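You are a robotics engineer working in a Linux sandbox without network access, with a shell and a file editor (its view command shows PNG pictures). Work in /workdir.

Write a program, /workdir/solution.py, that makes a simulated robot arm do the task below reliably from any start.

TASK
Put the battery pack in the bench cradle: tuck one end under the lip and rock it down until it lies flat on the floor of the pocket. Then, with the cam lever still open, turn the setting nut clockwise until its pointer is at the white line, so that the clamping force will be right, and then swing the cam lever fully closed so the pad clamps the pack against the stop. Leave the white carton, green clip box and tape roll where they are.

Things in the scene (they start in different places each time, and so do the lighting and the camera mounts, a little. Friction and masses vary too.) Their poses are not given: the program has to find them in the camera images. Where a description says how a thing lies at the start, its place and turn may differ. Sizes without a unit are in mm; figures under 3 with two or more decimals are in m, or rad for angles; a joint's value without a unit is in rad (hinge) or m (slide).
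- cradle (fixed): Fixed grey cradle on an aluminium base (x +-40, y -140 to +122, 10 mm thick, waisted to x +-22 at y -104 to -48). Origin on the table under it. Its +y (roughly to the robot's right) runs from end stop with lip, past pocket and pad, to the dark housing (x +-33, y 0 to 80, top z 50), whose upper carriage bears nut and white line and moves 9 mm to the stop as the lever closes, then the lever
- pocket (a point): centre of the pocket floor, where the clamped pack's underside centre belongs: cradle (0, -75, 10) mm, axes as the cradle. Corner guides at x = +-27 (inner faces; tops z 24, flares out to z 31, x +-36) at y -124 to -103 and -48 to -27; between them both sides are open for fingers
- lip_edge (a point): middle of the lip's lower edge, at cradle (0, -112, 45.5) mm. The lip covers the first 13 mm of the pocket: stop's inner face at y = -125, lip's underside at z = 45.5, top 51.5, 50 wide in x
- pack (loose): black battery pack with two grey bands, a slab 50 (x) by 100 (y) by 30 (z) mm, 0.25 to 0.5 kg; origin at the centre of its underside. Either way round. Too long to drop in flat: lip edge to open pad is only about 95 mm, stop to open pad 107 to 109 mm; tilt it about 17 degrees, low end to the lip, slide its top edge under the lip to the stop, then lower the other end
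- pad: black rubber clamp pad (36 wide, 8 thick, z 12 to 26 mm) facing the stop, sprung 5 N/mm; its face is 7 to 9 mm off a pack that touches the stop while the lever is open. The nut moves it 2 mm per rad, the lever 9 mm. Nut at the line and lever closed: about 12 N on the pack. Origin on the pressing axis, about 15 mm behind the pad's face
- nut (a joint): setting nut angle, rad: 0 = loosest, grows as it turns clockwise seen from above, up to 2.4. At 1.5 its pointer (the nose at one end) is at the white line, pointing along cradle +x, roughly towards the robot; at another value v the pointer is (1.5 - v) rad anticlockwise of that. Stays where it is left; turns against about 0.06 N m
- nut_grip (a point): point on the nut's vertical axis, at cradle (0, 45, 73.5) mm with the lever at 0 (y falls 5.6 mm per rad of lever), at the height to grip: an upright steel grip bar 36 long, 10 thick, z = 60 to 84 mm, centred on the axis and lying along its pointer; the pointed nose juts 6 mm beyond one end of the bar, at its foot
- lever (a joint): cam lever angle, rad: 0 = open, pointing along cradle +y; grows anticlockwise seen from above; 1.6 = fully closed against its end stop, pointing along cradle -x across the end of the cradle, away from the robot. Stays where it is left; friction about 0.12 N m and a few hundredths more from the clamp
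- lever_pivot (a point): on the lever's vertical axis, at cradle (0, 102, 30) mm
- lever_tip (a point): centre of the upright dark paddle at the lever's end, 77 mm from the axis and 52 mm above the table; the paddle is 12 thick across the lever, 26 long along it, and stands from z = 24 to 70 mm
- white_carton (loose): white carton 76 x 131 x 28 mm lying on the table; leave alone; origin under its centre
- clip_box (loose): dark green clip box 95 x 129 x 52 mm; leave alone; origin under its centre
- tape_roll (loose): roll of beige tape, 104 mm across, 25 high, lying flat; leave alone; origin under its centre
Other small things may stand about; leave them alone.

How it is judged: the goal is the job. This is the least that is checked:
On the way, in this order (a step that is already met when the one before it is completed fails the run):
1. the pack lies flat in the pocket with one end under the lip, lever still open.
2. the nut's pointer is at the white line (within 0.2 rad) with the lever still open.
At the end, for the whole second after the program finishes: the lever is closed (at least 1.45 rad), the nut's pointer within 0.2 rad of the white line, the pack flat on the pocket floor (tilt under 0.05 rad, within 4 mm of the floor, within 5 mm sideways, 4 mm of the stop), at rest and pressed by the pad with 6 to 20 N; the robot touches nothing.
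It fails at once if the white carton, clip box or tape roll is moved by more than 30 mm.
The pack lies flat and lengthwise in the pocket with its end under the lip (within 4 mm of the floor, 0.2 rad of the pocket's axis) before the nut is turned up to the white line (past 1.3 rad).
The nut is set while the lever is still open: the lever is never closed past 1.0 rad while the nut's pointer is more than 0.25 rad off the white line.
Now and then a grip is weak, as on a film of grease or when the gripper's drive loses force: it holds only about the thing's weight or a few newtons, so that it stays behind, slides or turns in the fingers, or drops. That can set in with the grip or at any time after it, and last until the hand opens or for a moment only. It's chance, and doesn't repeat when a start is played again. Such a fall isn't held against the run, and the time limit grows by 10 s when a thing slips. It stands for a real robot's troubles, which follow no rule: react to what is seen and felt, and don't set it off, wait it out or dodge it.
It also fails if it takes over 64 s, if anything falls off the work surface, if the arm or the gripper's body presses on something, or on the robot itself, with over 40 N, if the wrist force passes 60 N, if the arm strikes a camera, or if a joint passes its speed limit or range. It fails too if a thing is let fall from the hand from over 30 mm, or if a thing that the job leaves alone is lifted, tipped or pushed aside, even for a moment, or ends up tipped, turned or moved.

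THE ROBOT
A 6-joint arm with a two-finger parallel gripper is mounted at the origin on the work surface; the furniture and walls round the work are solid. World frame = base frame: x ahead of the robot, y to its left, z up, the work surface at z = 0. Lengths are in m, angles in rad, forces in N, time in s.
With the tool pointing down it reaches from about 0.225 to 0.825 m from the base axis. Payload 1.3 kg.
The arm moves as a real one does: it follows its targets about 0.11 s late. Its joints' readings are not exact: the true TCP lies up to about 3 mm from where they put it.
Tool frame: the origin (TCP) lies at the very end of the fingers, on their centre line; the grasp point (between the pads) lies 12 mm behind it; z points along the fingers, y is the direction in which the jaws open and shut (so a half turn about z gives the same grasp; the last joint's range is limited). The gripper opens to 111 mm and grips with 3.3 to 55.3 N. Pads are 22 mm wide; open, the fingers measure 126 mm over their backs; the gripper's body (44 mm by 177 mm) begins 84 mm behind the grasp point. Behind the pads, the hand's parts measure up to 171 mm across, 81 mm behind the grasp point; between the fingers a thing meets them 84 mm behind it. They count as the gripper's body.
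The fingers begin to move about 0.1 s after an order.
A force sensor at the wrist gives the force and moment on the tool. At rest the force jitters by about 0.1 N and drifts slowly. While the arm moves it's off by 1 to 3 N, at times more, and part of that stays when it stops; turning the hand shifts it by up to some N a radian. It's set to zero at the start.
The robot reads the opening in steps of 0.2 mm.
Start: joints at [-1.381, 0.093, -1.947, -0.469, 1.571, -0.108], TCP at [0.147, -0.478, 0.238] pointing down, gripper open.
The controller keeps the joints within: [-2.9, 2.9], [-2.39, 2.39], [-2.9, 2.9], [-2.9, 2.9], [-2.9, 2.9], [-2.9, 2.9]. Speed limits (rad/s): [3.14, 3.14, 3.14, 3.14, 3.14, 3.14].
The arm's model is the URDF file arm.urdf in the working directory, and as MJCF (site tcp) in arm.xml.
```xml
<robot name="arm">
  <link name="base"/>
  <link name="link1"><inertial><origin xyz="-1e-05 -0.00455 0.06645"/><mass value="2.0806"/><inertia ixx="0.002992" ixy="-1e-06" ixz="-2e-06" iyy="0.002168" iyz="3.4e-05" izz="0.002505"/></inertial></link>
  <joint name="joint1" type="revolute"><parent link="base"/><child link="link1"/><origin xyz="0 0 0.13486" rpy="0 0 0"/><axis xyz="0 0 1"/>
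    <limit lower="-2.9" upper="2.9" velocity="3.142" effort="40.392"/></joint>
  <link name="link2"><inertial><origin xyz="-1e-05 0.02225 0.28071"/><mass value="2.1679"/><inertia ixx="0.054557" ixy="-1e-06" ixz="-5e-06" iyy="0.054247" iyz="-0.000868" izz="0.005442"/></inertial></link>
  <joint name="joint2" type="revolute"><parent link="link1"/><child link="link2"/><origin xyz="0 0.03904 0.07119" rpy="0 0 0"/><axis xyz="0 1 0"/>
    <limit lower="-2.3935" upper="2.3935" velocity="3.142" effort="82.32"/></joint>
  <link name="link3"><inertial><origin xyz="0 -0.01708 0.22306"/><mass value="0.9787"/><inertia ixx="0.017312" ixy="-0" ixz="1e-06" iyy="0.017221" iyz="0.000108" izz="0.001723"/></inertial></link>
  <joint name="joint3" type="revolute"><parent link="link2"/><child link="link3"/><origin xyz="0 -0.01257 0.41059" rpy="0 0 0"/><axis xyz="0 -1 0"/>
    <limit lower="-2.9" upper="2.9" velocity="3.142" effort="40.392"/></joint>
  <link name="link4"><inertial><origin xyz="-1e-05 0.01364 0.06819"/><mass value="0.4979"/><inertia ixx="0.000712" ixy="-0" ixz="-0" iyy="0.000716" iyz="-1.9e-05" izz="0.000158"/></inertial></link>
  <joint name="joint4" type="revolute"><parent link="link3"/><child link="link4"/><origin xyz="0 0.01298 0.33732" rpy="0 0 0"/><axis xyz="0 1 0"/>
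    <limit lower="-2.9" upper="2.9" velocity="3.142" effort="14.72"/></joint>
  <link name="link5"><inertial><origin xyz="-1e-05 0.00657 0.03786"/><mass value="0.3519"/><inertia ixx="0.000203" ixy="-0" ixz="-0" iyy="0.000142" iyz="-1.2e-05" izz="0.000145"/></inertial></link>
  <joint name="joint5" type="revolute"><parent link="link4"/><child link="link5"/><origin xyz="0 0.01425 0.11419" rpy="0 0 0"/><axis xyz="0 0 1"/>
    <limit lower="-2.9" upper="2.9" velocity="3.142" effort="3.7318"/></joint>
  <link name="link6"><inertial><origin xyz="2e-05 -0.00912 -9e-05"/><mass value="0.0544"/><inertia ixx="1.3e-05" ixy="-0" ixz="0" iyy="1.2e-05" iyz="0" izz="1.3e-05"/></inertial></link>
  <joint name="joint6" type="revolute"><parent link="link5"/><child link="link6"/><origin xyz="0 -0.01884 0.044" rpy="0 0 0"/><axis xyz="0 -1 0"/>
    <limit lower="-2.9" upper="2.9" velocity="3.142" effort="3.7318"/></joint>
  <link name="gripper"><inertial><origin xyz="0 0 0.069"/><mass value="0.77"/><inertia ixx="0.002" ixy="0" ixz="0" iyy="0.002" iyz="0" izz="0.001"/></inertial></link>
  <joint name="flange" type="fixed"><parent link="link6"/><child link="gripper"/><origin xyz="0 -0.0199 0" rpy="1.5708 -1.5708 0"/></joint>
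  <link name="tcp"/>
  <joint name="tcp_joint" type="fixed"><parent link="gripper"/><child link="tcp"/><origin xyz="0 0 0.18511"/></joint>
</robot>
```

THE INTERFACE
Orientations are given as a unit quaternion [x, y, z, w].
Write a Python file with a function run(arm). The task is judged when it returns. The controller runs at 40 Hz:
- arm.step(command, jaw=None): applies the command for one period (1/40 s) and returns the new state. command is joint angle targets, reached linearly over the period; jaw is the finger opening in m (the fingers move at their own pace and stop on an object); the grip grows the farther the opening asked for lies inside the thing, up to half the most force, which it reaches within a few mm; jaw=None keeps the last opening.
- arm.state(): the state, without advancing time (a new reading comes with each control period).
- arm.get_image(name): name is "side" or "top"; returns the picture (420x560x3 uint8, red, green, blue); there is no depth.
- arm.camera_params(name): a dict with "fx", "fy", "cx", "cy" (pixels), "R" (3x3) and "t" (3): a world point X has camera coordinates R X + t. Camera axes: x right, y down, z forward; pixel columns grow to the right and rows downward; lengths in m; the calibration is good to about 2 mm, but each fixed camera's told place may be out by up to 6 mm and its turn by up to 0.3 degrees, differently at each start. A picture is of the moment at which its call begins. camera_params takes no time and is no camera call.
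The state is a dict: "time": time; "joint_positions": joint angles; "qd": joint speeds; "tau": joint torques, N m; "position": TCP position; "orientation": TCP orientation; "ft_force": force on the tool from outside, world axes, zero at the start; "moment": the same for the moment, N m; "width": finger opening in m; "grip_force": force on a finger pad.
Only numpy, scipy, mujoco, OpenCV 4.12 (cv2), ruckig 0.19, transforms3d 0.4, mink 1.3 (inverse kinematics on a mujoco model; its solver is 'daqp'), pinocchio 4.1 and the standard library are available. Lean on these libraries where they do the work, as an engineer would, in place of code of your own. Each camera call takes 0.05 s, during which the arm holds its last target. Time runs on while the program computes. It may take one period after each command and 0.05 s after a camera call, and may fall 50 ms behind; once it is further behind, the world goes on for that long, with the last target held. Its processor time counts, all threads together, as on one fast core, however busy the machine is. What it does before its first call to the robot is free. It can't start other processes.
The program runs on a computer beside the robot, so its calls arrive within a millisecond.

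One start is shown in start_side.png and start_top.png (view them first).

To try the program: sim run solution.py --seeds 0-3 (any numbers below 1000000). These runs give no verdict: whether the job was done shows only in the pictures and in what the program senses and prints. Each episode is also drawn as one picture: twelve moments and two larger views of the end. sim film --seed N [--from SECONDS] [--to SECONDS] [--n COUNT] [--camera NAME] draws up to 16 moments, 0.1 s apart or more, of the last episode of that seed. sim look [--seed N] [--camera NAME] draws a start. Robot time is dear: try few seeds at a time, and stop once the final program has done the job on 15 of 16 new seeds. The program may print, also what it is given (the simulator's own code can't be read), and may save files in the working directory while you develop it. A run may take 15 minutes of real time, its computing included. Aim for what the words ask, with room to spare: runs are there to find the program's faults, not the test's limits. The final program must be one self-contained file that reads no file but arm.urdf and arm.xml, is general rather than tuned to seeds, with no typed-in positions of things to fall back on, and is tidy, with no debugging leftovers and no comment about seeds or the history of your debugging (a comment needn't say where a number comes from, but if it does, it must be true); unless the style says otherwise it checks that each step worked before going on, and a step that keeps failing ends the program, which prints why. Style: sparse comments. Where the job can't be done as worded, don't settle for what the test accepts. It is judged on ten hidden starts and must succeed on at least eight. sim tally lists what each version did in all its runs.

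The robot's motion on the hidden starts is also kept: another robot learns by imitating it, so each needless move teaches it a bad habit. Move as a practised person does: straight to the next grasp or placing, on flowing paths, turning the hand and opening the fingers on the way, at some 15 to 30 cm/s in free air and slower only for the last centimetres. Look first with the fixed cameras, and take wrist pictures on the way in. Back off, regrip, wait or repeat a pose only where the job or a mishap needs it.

```bash
cd /workdir; ls -la; cat arm.xml; sim --help; nproc
```

View /workdir/start_side.png

View /workdir/start_top.png

```text
total 740
drwxr-xr-x  3 agent agent   4096 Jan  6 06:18 .
drwxr-xr-x 23 root  root    4096 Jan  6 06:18 ..
-rw-r--r--  1 agent agent   3042 Jan  1  1970 arm.urdf
-rw-r--r--  1 agent agent   2086 Jan  1  1970 arm.xml
drwxr-xr-x  2 agent agent   4096 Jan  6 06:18 pics
-rw-r--r--  1 agent agent 417524 Jan  1  1970 start_side.png
-rw-r--r--  1 agent agent 319381 Jan  1  1970 start_top.png
<mujoco model="arm">
  <compiler angle="radian" eulerseq="XYZ"/>
  <worldbody>
    <body name="link1" pos="0 0 0.13486" euler="0 0 0">
      <joint name="joint1" axis="0 0 1" range="-2.9 2.9" armature="0.194"/>
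      <inertial pos="-1e-05 -0.00455 0.06645" mass="2.0806" fullinertia="0.002992 0.002168 0.002505 -1e-06 -2e-06 3.4e-05"/>
      <body name="link2" pos="0 0.03904 0.07119" euler="0 0 0">
        <joint name="joint2" axis="0 1 0" range="-2.3935 2.3935" armature="0.366"/>
        <inertial pos="-1e-05 0.02225 0.28071" mass="2.1679" fullinertia="0.054557 0.054247 0.005442 -1e-06 -5e-06 -0.000868"/>
        <body name="link3" pos="0 -0.01257 0.41059" euler="0 0 0">
          <joint name="joint3" axis="0 -1 0" range="-2.9 2.9" armature="0.109"/>
          <inertial pos="0 -0.01708 0.22306" mass="0.9787" fullinertia="0.017312 0.017221 0.001723 -0 1e-06 0.000108"/>
          <body name="link4" pos="0 0.01298 0.33732" euler="0 0 0">
            <joint name="joint4" axis="0 1 0" range="-2.9 2.9" armature="0.0262"/>
            <inertial pos="-1e-05 0.01364 0.06819" mass="0.4979" fullinertia="0.000712 0.000716 0.000158 -0 -0 -1.9e-05"/>
            <body name="link5" pos="0 0.01425 0.11419" euler="0 0 0">
              <joint name="joint5" axis="0 0 1" range="-2.9 2.9" armature="0.00687"/>
              <inertial pos="-1e-05 0.00657 0.03786" mass="0.3519" fullinertia="0.000203 0.000142 0.000145 -0 -0 -1.2e-05"/>
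              <body name="link6" pos="0 -0.01884 0.044" euler="0 0 0">
                <joint name="joint6" axis="0 -1 0" range="-2.9 2.9" armature="0.00334"/>
                <inertial pos="2e-05 -0.00912 -9e-05" mass="0.0544" fullinertia="1.3e-05 1.2e-05 1.3e-05 -0 0 0"/>
                <body name="gripper" pos="0 -0.0199 0" euler="1.5708 -1.5708 0">
                  <inertial pos="0 0 0.069" mass="0.77" diaginertia="0.002 0.002 0.001"/>
                  <site name="tcp" pos="0 0 0.18511"/>
                </body>
              </body>
            </body>
          </body>
        </body>
      </body>
    </body>
  </worldbody>
</mujoco>usage: sim [-h] {run,look,film,tally} ...

positional arguments:
  {run,look,film,tally}

options:
  -h, --help            show this help message and exit
4
```

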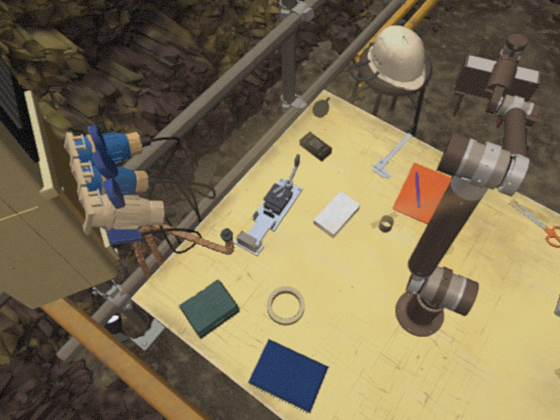

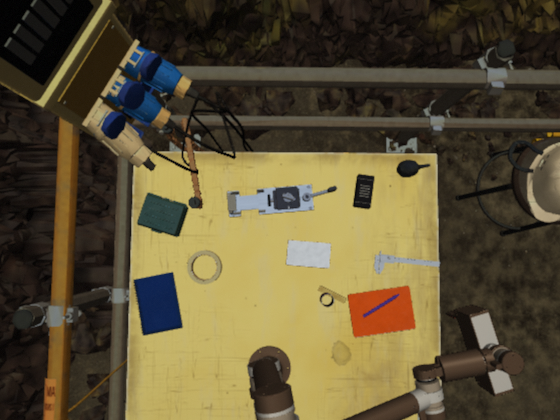

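```bash
cd /workdir; for c in run look film tally; do sim $c --help; done; ls pics; python -c "import matplotlib; print('mpl')"; python -c "import PIL; print('pil')"; python --version; sim tally
```

```bash
cd /workdir; python -c "
import cv2
a=cv2.imread('start_top.png')[150:250,210:400];b=cv2.imread('start_side.png')[120:270,200:390]
cv2.imwrite('z.png',cv2.resize(cv2.vconcat([a,b]),None,fx=6,fy=6,interpolation=cv2.INTER_CUBIC))"
```

View /workdir/z.png

```text
usage: sim run [-h] [--seeds SEEDS] [--film] program

positional arguments:
  program

options:
  -h, --help     show this help message and exit
  --seeds SEEDS
  --film
usage: sim look [-h] [--seed SEED] [--camera CAMERA]

options:
  -h, --help       show this help message and exit
  --seed SEED
  --camera CAMERA
usage: sim film [-h] [--seed SEED] [--from START] [--to STOP] [--n N]
                [--camera CAMERA]

options:
  -h, --help       show this help message and exit
  --seed SEED
  --from START
  --to STOP
  --n N
  --camera CAMERA
usage: sim tally [-h] [program]

positional arguments:
  program

options:
  -h, --help  show this help message and exit
pil
Python 3.13.15
no runs yet
Traceback (most recent call last):
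  File "<string>", line 1, in <module>
    import matplotlib; print('mpl')
    ^^^^^^^^^^^^^^^^^
ModuleNotFoundError: No module named 'matplotlib'
```

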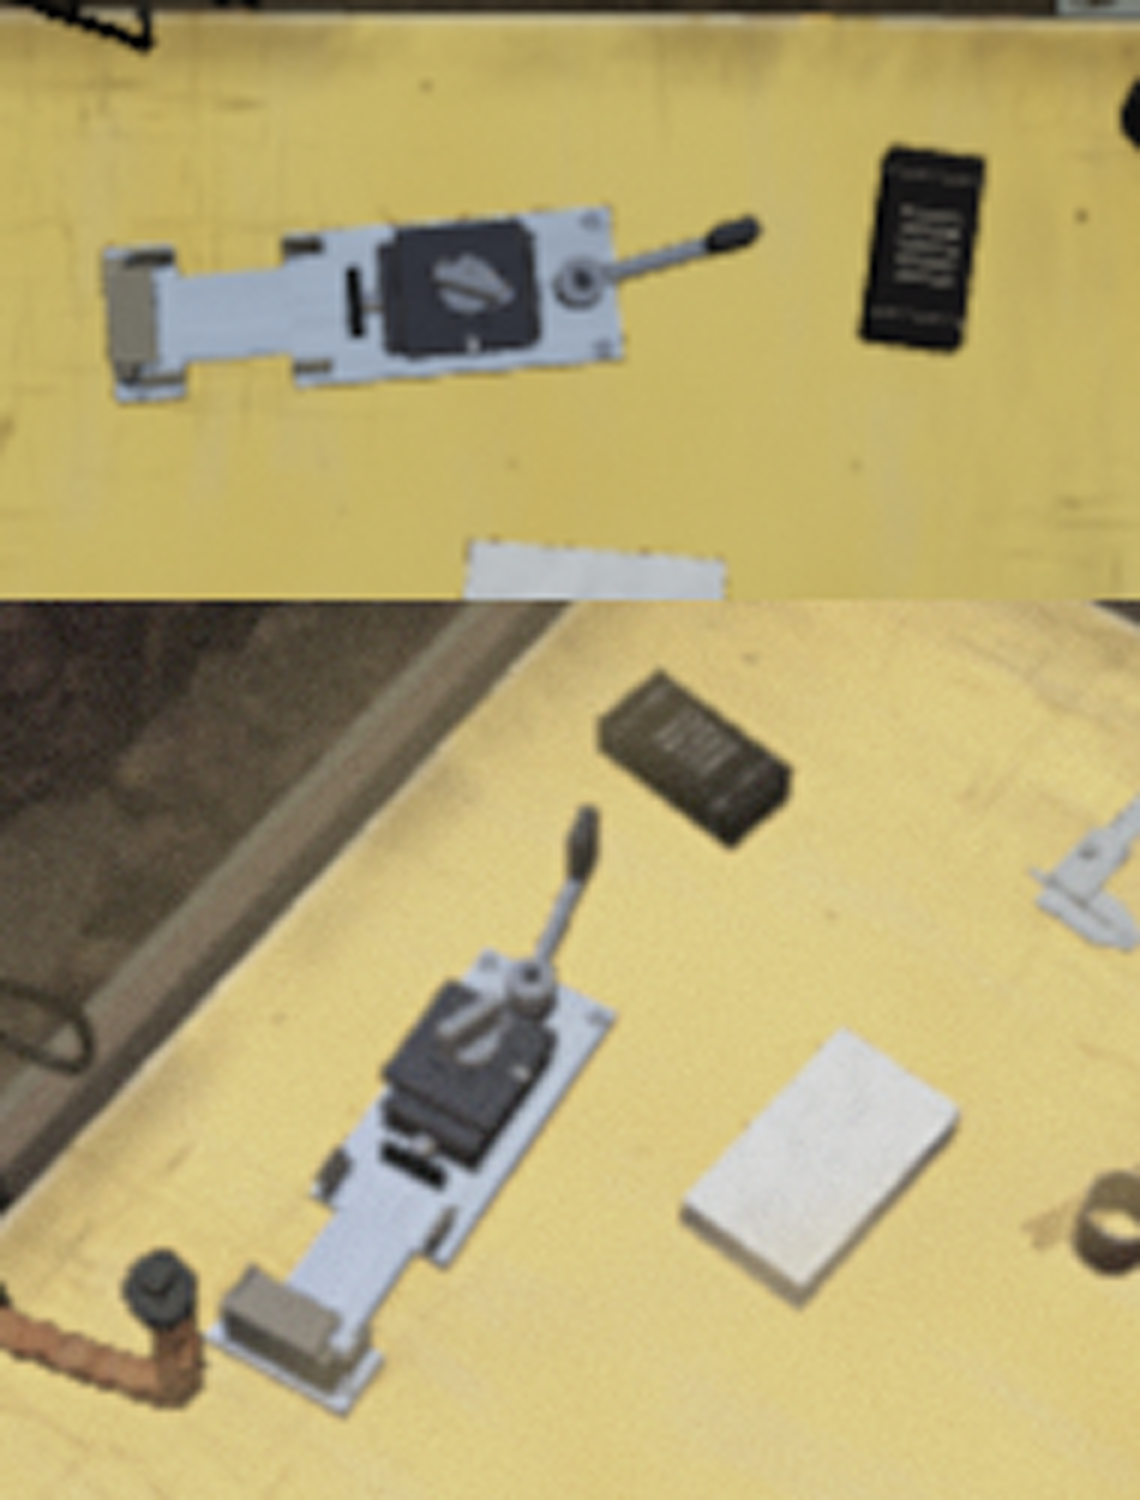

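```bash
cd /workdir; mkdir -p cap; cat > capture.py <<'E'
import pickle, time, numpy as np, os
def run(arm):
    d={'state':arm.state()}
    for n in('top','side'):
        d[n]=[arm.get_image(n) for _ in range(2)]; d[n+'_p']=arm.camera_params(n)
    print(d['state'],d['top_p'],d['side_p'])
    k=len(os.listdir('/workdir/cap'))
    pickle.dump(d,open('/workdir/cap/%d_%d.pkl'%(time.time()*1000,os.getpid()),'wb'))
E
time sim run capture.py --seeds 0-0; ls cap pics
```

```text
seed 0: ran (1.5 s)
  peaks (forces smoothed over 0.04 s; joint_speed as a share of its limit): {'wrist_N': 0.05, 'joint_speed': 0.0}
  printed:
    {'time': 0.0, 'joint_positions': array([-1.38111505,  0.09280795, -1.94760944, -0.45937829,  1.57116556,
           -0.10763624]), 'qd': array([ 0.00048558, -0.00142652, -0.00075832, -0.00063212, -0.00545405,
            0.00048   ]), 'tau': array([ 3.38101147e-03, -1.64815516e+01,  1.20436214e+01, -1.63639920e+00,
            2.89365628e-04,  1.54213550e-03]), 'position': array([ 0.14609959, -0.47572792,  0.23676085]), 'orientation': array([ 0.80402758, -0.59456992, -0.00364174, -0.00360557]), 'ft_force': array([0., 0., 0.]), 'moment': array([-4.87306251e-05, -6.85655464e-04,  4.14760121e-04]), 'grip_force': 0.0, 'width': 0.11107800000000001} {'fx': 455.1618290186209, 'fy': 455.1618290186209, 'cx': 278.9982210754766, 'cy': 210.02945742778493, 'R': array([[ 0.00268798, -0.99999527,  0.00149596],
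           [-0.99824015, -0.00277188, -0.05923612],
           [ 0.05923999, -0.0013341 , -0.99824288]]), 't': array([-0.00950452,  0.47384475,  1.36012729])} {'fx': 470.18229290750946, 'fy': 470.18229290750946, 'cx': 288.658096874153, 'cy': 207.49263911906485, 'R': array([[-0.82932318, -0.55872237, -0.00723687],
           [-0.47859477,  0.71695347, -0.50687747],
           [ 0.28839228, -0.41690171, -0.86198774]]), 't': array([0.35232326, 0.27843325, 1.23980539])}
1 run
cap:
1799216346278_1010.pkl

pics:

real	0m22.835s
user	0m0.051s
sys	0m0.043s
```

```bash
cd /workdir; sed -i '/print(/d' capture.py; time sim run capture.py --seeds 1-15 | grep -v peaks; ls cap pics; cat > mont.py <<'E'
import pickle,glob,cv2,numpy as np
D=[pickle.load(open(f,'rb')) for f in sorted(glob.glob('cap/*.pkl'))]
for n in('top','side'):
    ims=[d[n][0][:,:,::-1] for d in D]
    cv2.imwrite(n+'.png',np.vstack([np.hstack(ims[i:i+4]) for i in range(0,16,4)]))
for d in D: print([(np.round(-d[n+'_p']['R'].T@d[n+'_p']['t'],3),round(d[n+'_p']['fx'])) for n in('top','side')])
E
python mont.py
```

View /workdir/top.png

View /workdir/side.png

```text
seed 1: ran (1.5 s)
seed 2: ran (1.5 s)
seed 3: ran (1.5 s)
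seed 4: ran (1.5 s)
seed 5: ran (1.5 s)
seed 6: ran (1.5 s)
seed 7: ran (1.5 s)
seed 8: ran (1.5 s)
seed 9: ran (1.5 s)
seed 10: ran (1.5 s)
seed 11: ran (1.5 s)
seed 12: ran (1.5 s)
seed 13: ran (1.5 s)
seed 14: ran (1.5 s)
seed 15: ran (1.5 s)
15 run
cap:
1799216346278_1010.pkl
1799216371627_1039.pkl
1799216371689_1044.pkl
1799216372016_1046.pkl
1799216372038_1043.pkl
1799216385900_1074.pkl
1799216386508_1077.pkl
1799216387430_1079.pkl
1799216389010_1083.pkl
1799216400539_1106.pkl
1799216401295_1109.pkl
1799216402132_1112.pkl
1799216405894_1115.pkl
1799216413999_1138.pkl
1799216415071_1141.pkl
1799216416009_1144.pkl

pics:
[(array([ 0.392, -0.006,  1.386]), 455), (array([0.068, 0.514, 1.212]), 470)]
[(array([ 0.392, -0.017,  1.381]), 455), (array([0.085, 0.519, 1.236]), 470)]
[(array([ 0.394, -0.025,  1.405]), 455), (array([0.068, 0.512, 1.227]), 470)]
[(array([ 0.394, -0.018,  1.378]), 455), (array([0.075, 0.52 , 1.237]), 470)]
[(array([ 0.379, -0.025,  1.41 ]), 455), (array([0.091, 0.514, 1.231]), 470)]
[(array([ 0.368, -0.018,  1.409]), 455), (array([0.097, 0.51 , 1.22 ]), 470)]
[(array([ 0.375, -0.036,  1.406]), 455), (array([0.071, 0.508, 1.238]), 470)]
[(array([ 0.393, -0.007,  1.377]), 455), (array([0.069, 0.495, 1.206]), 470)]
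[(array([ 0.368, -0.012,  1.4  ]), 455), (array([0.096, 0.523, 1.229]), 470)]
[(array([ 0.364, -0.023,  1.407]), 455), (array([0.086, 0.495, 1.22 ]), 470)]
[(array([ 0.381, -0.022,  1.412]), 455), (array([0.083, 0.534, 1.212]), 470)]
[(array([ 0.37 , -0.02 ,  1.379]), 455), (array([0.073, 0.511, 1.217]), 470)]
[(array([ 0.374, -0.027,  1.41 ]), 455), (array([0.091, 0.501, 1.233]), 470)]
[(array([ 0.394, -0.033,  1.388]), 455), (array([0.096, 0.495, 1.217]), 470)]
[(array([ 0.369, -0.023,  1.379]), 455), (array([0.101, 0.528, 1.217]), 470)]
[(array([ 0.373, -0.035,  1.379]), 455), (array([0.102, 0.497, 1.229]), 470)]

real	1m0.847s
user	0m0.104s
sys	0m0.029s
```

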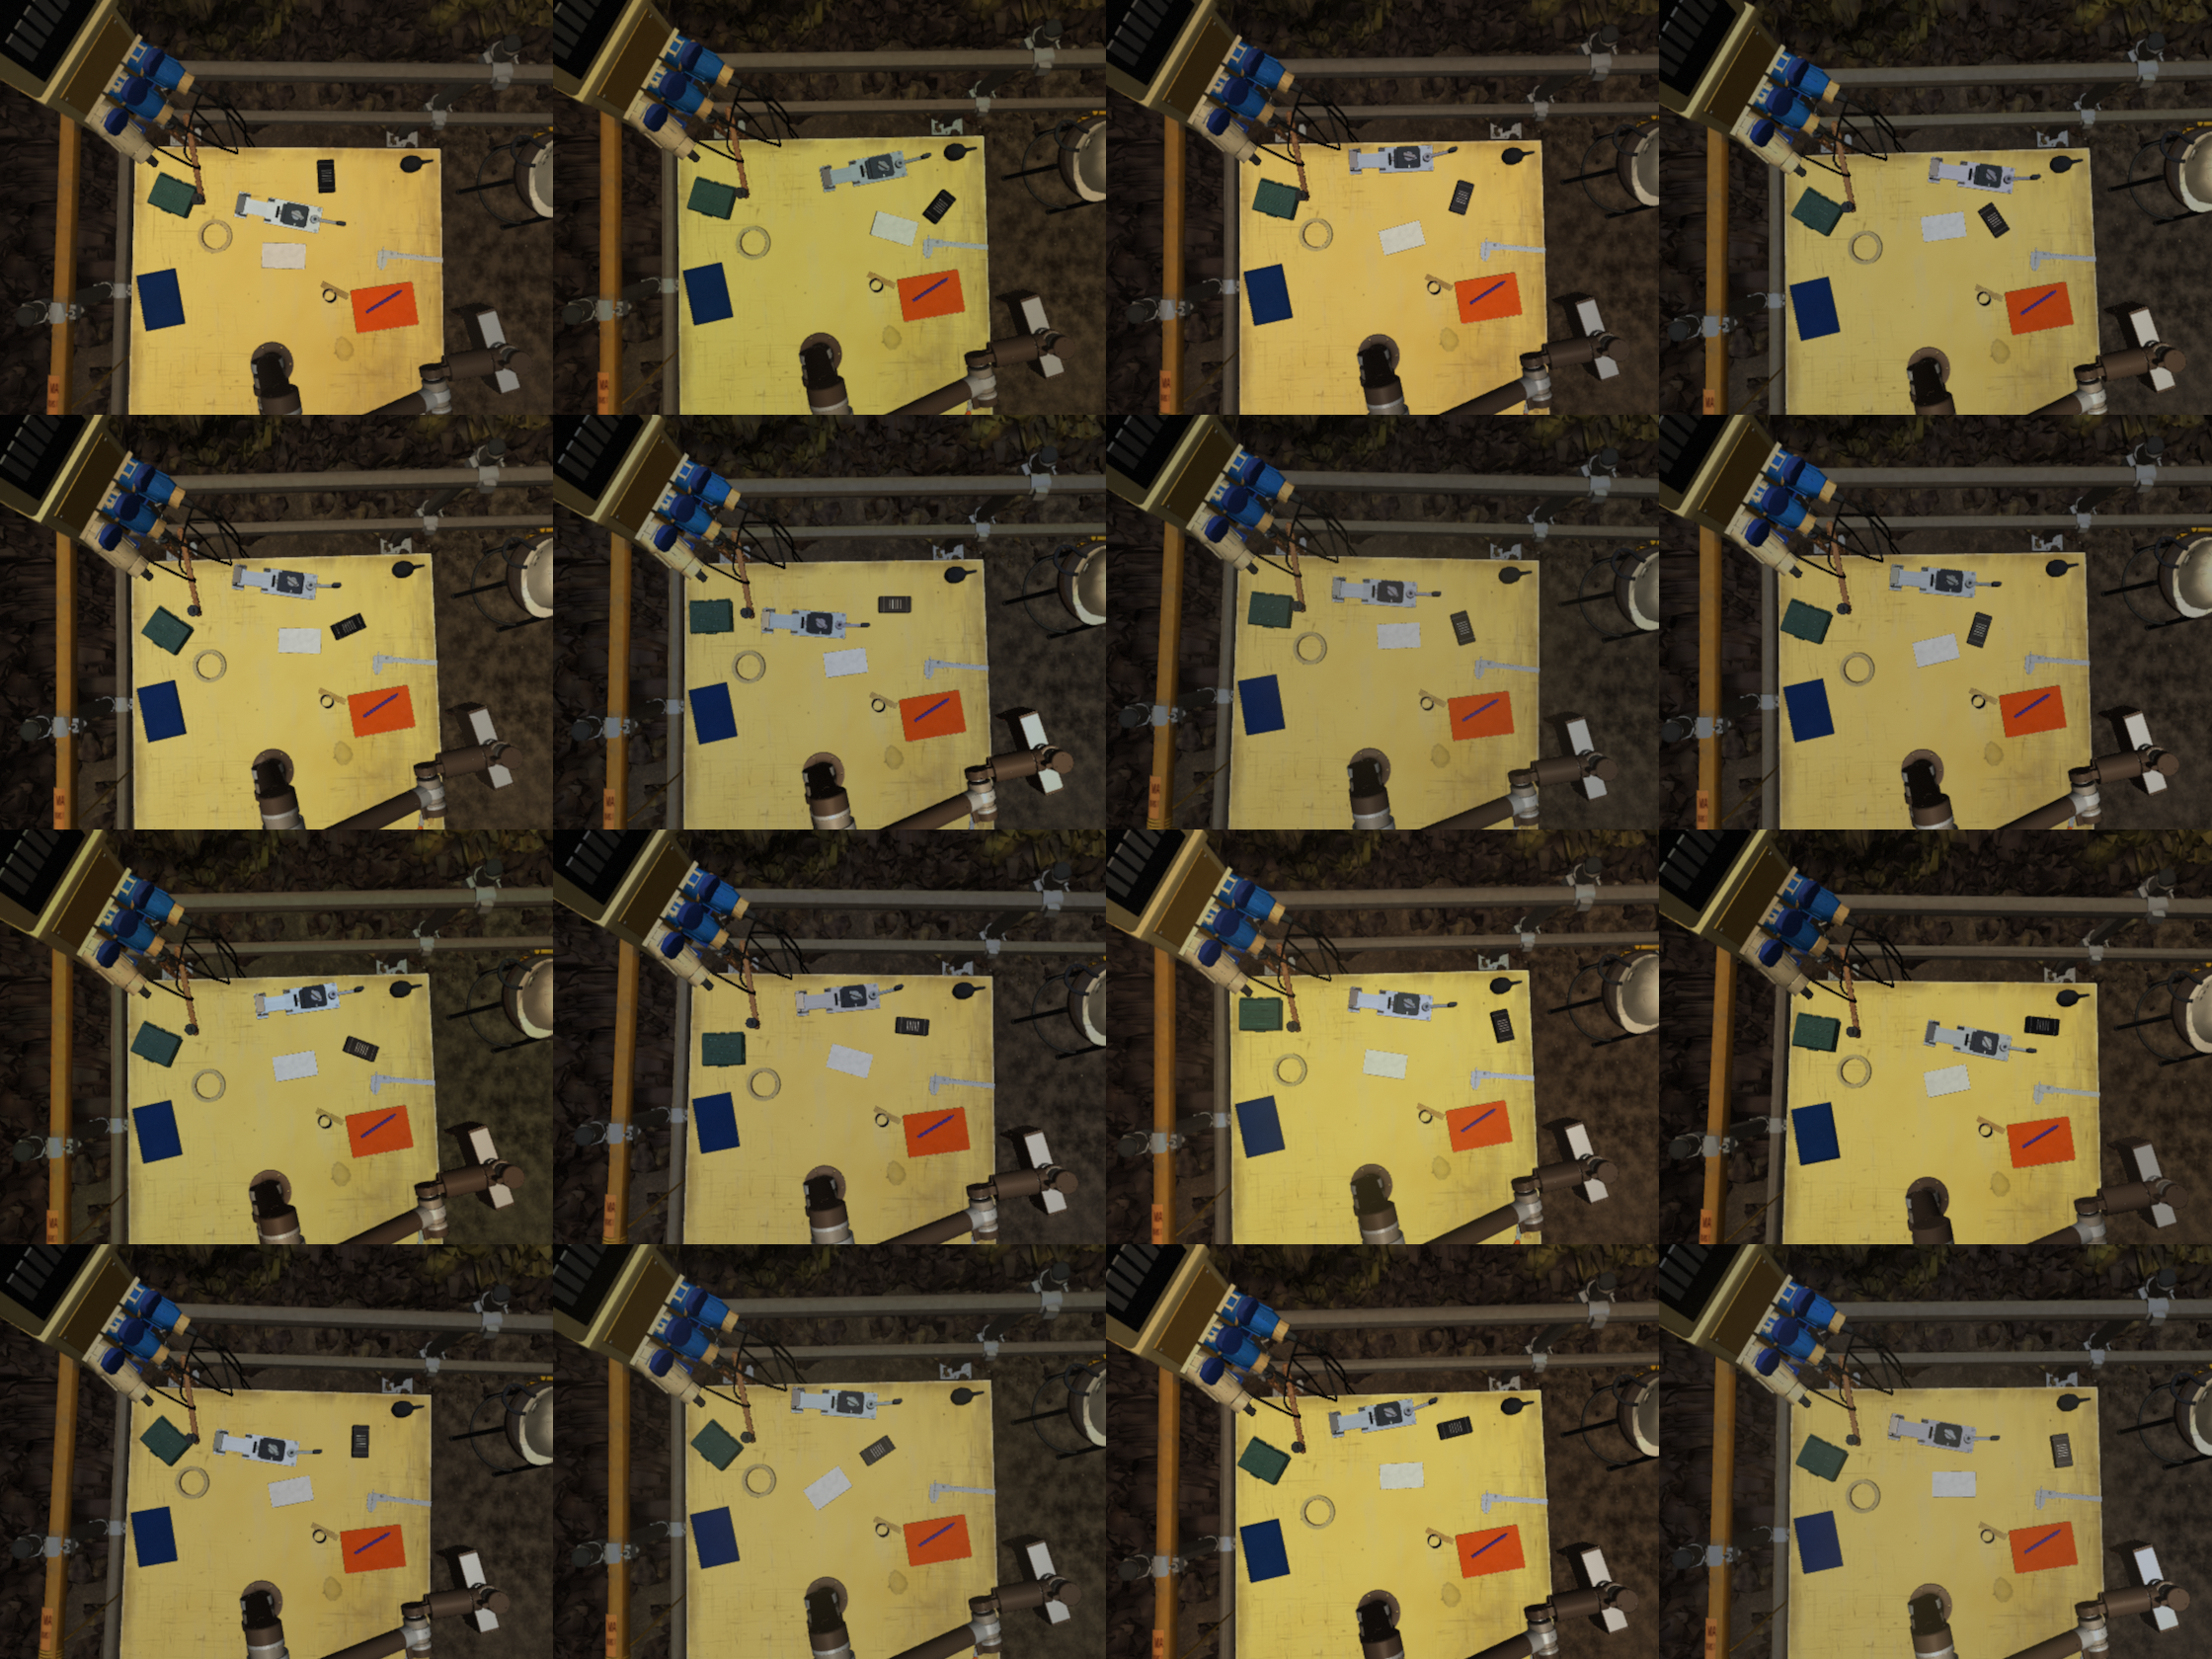

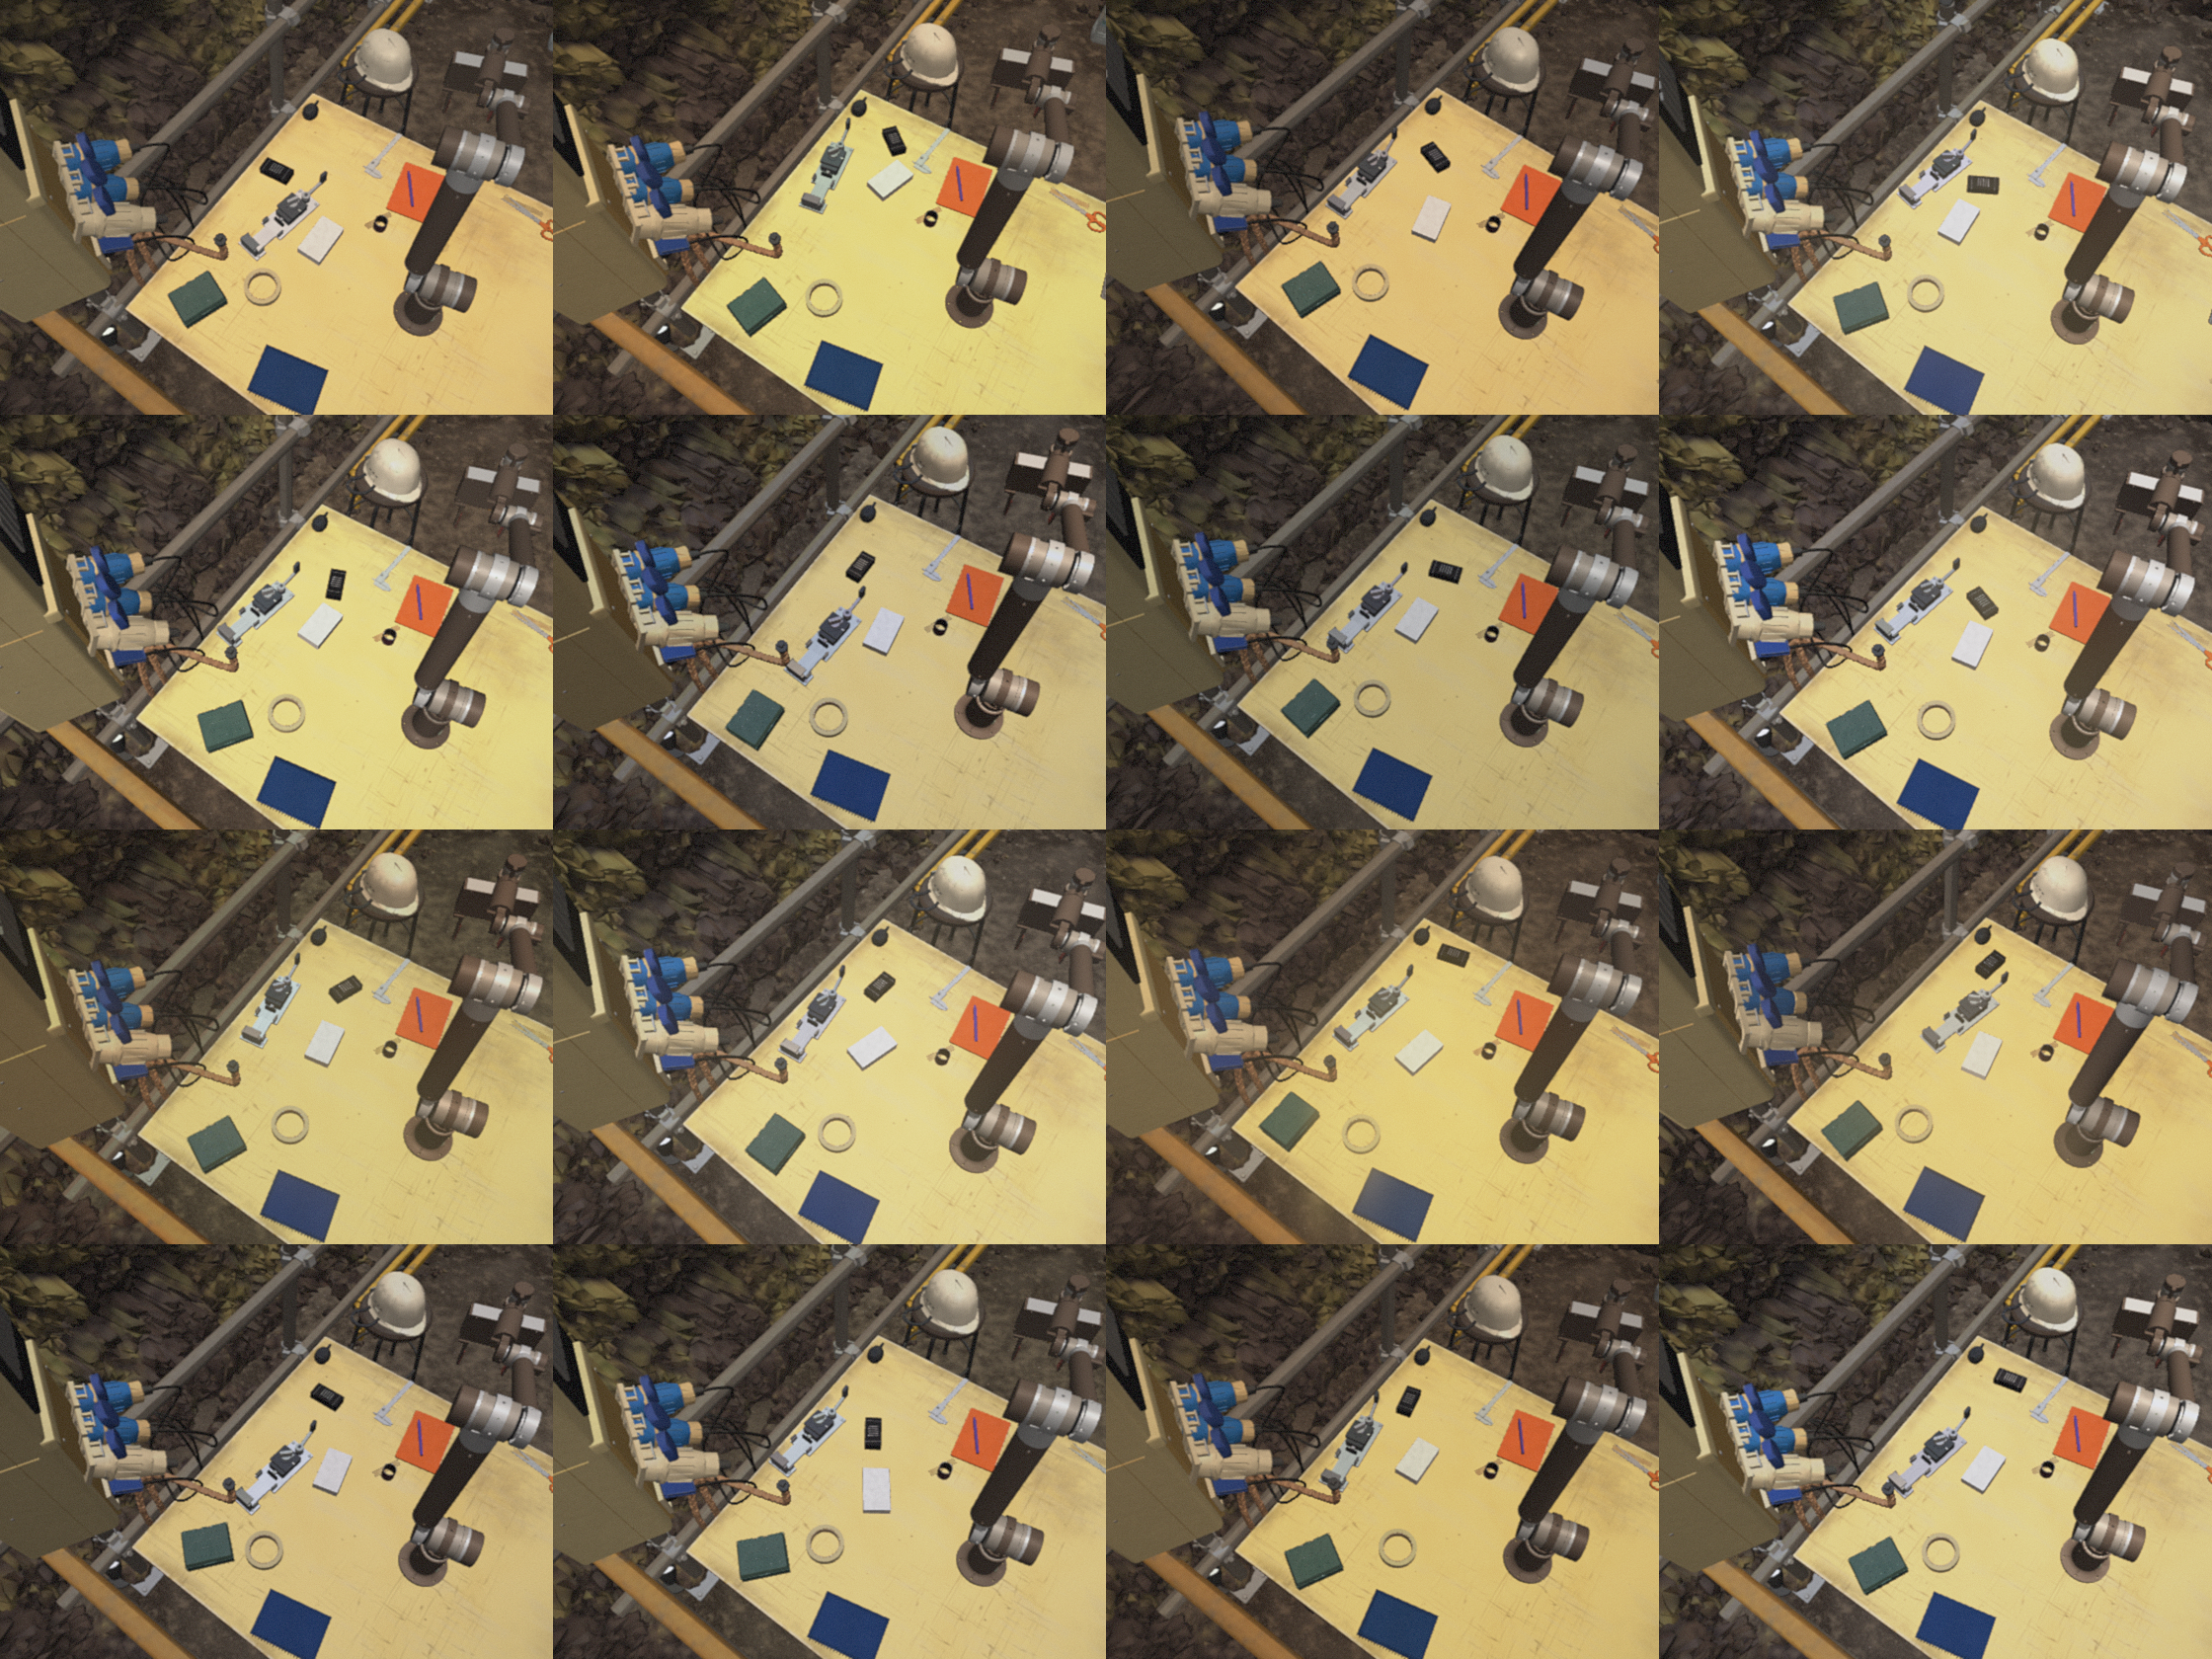

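```bash
cd /workdir; sim look --seed 1; sim look --seed 1 --camera foo; ls -la pics; python -c "
import pickle,glob,cv2,numpy as np
D=[pickle.load(open(f,'rb')) for f in sorted(glob.glob('cap/*.pkl'))]
d=D[0]
for n in ('top','side'): print(n,(d[n][0].astype(float)-d[n][1]).std(), d[n][0][300:305,230:235].reshape(-1,3).mean(0))
a=d['top'][0][290:420,400:560];b=d['side'][0][10:140,400:560];c=d['top'][0][290:420,200:360];e=d['side'][0][230:360,350:510]
cv2.imwrite('z.png',cv2.resize(np.vstack([np.hstack([a,b]),np.hstack([c,e])])[:,:,::-1],None,fx=5,fy=5,interpolation=cv2.INTER_CUBIC))"
```

View /workdir/z.png

```text
picture: /workdir/pics/look_1.png
total 416
drwxr-xr-x 2 agent agent   4096 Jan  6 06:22 .
drwxr-xr-x 4 agent agent   4096 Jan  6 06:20 ..
-rw-r--r-- 1 agent agent 416391 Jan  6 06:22 look_1.png
top 1.2248216551386506 [209.04 176.64  87.24]
side 4.103616432347331 [225.4  198.84 126.56]
refused: cameras: side, top
```

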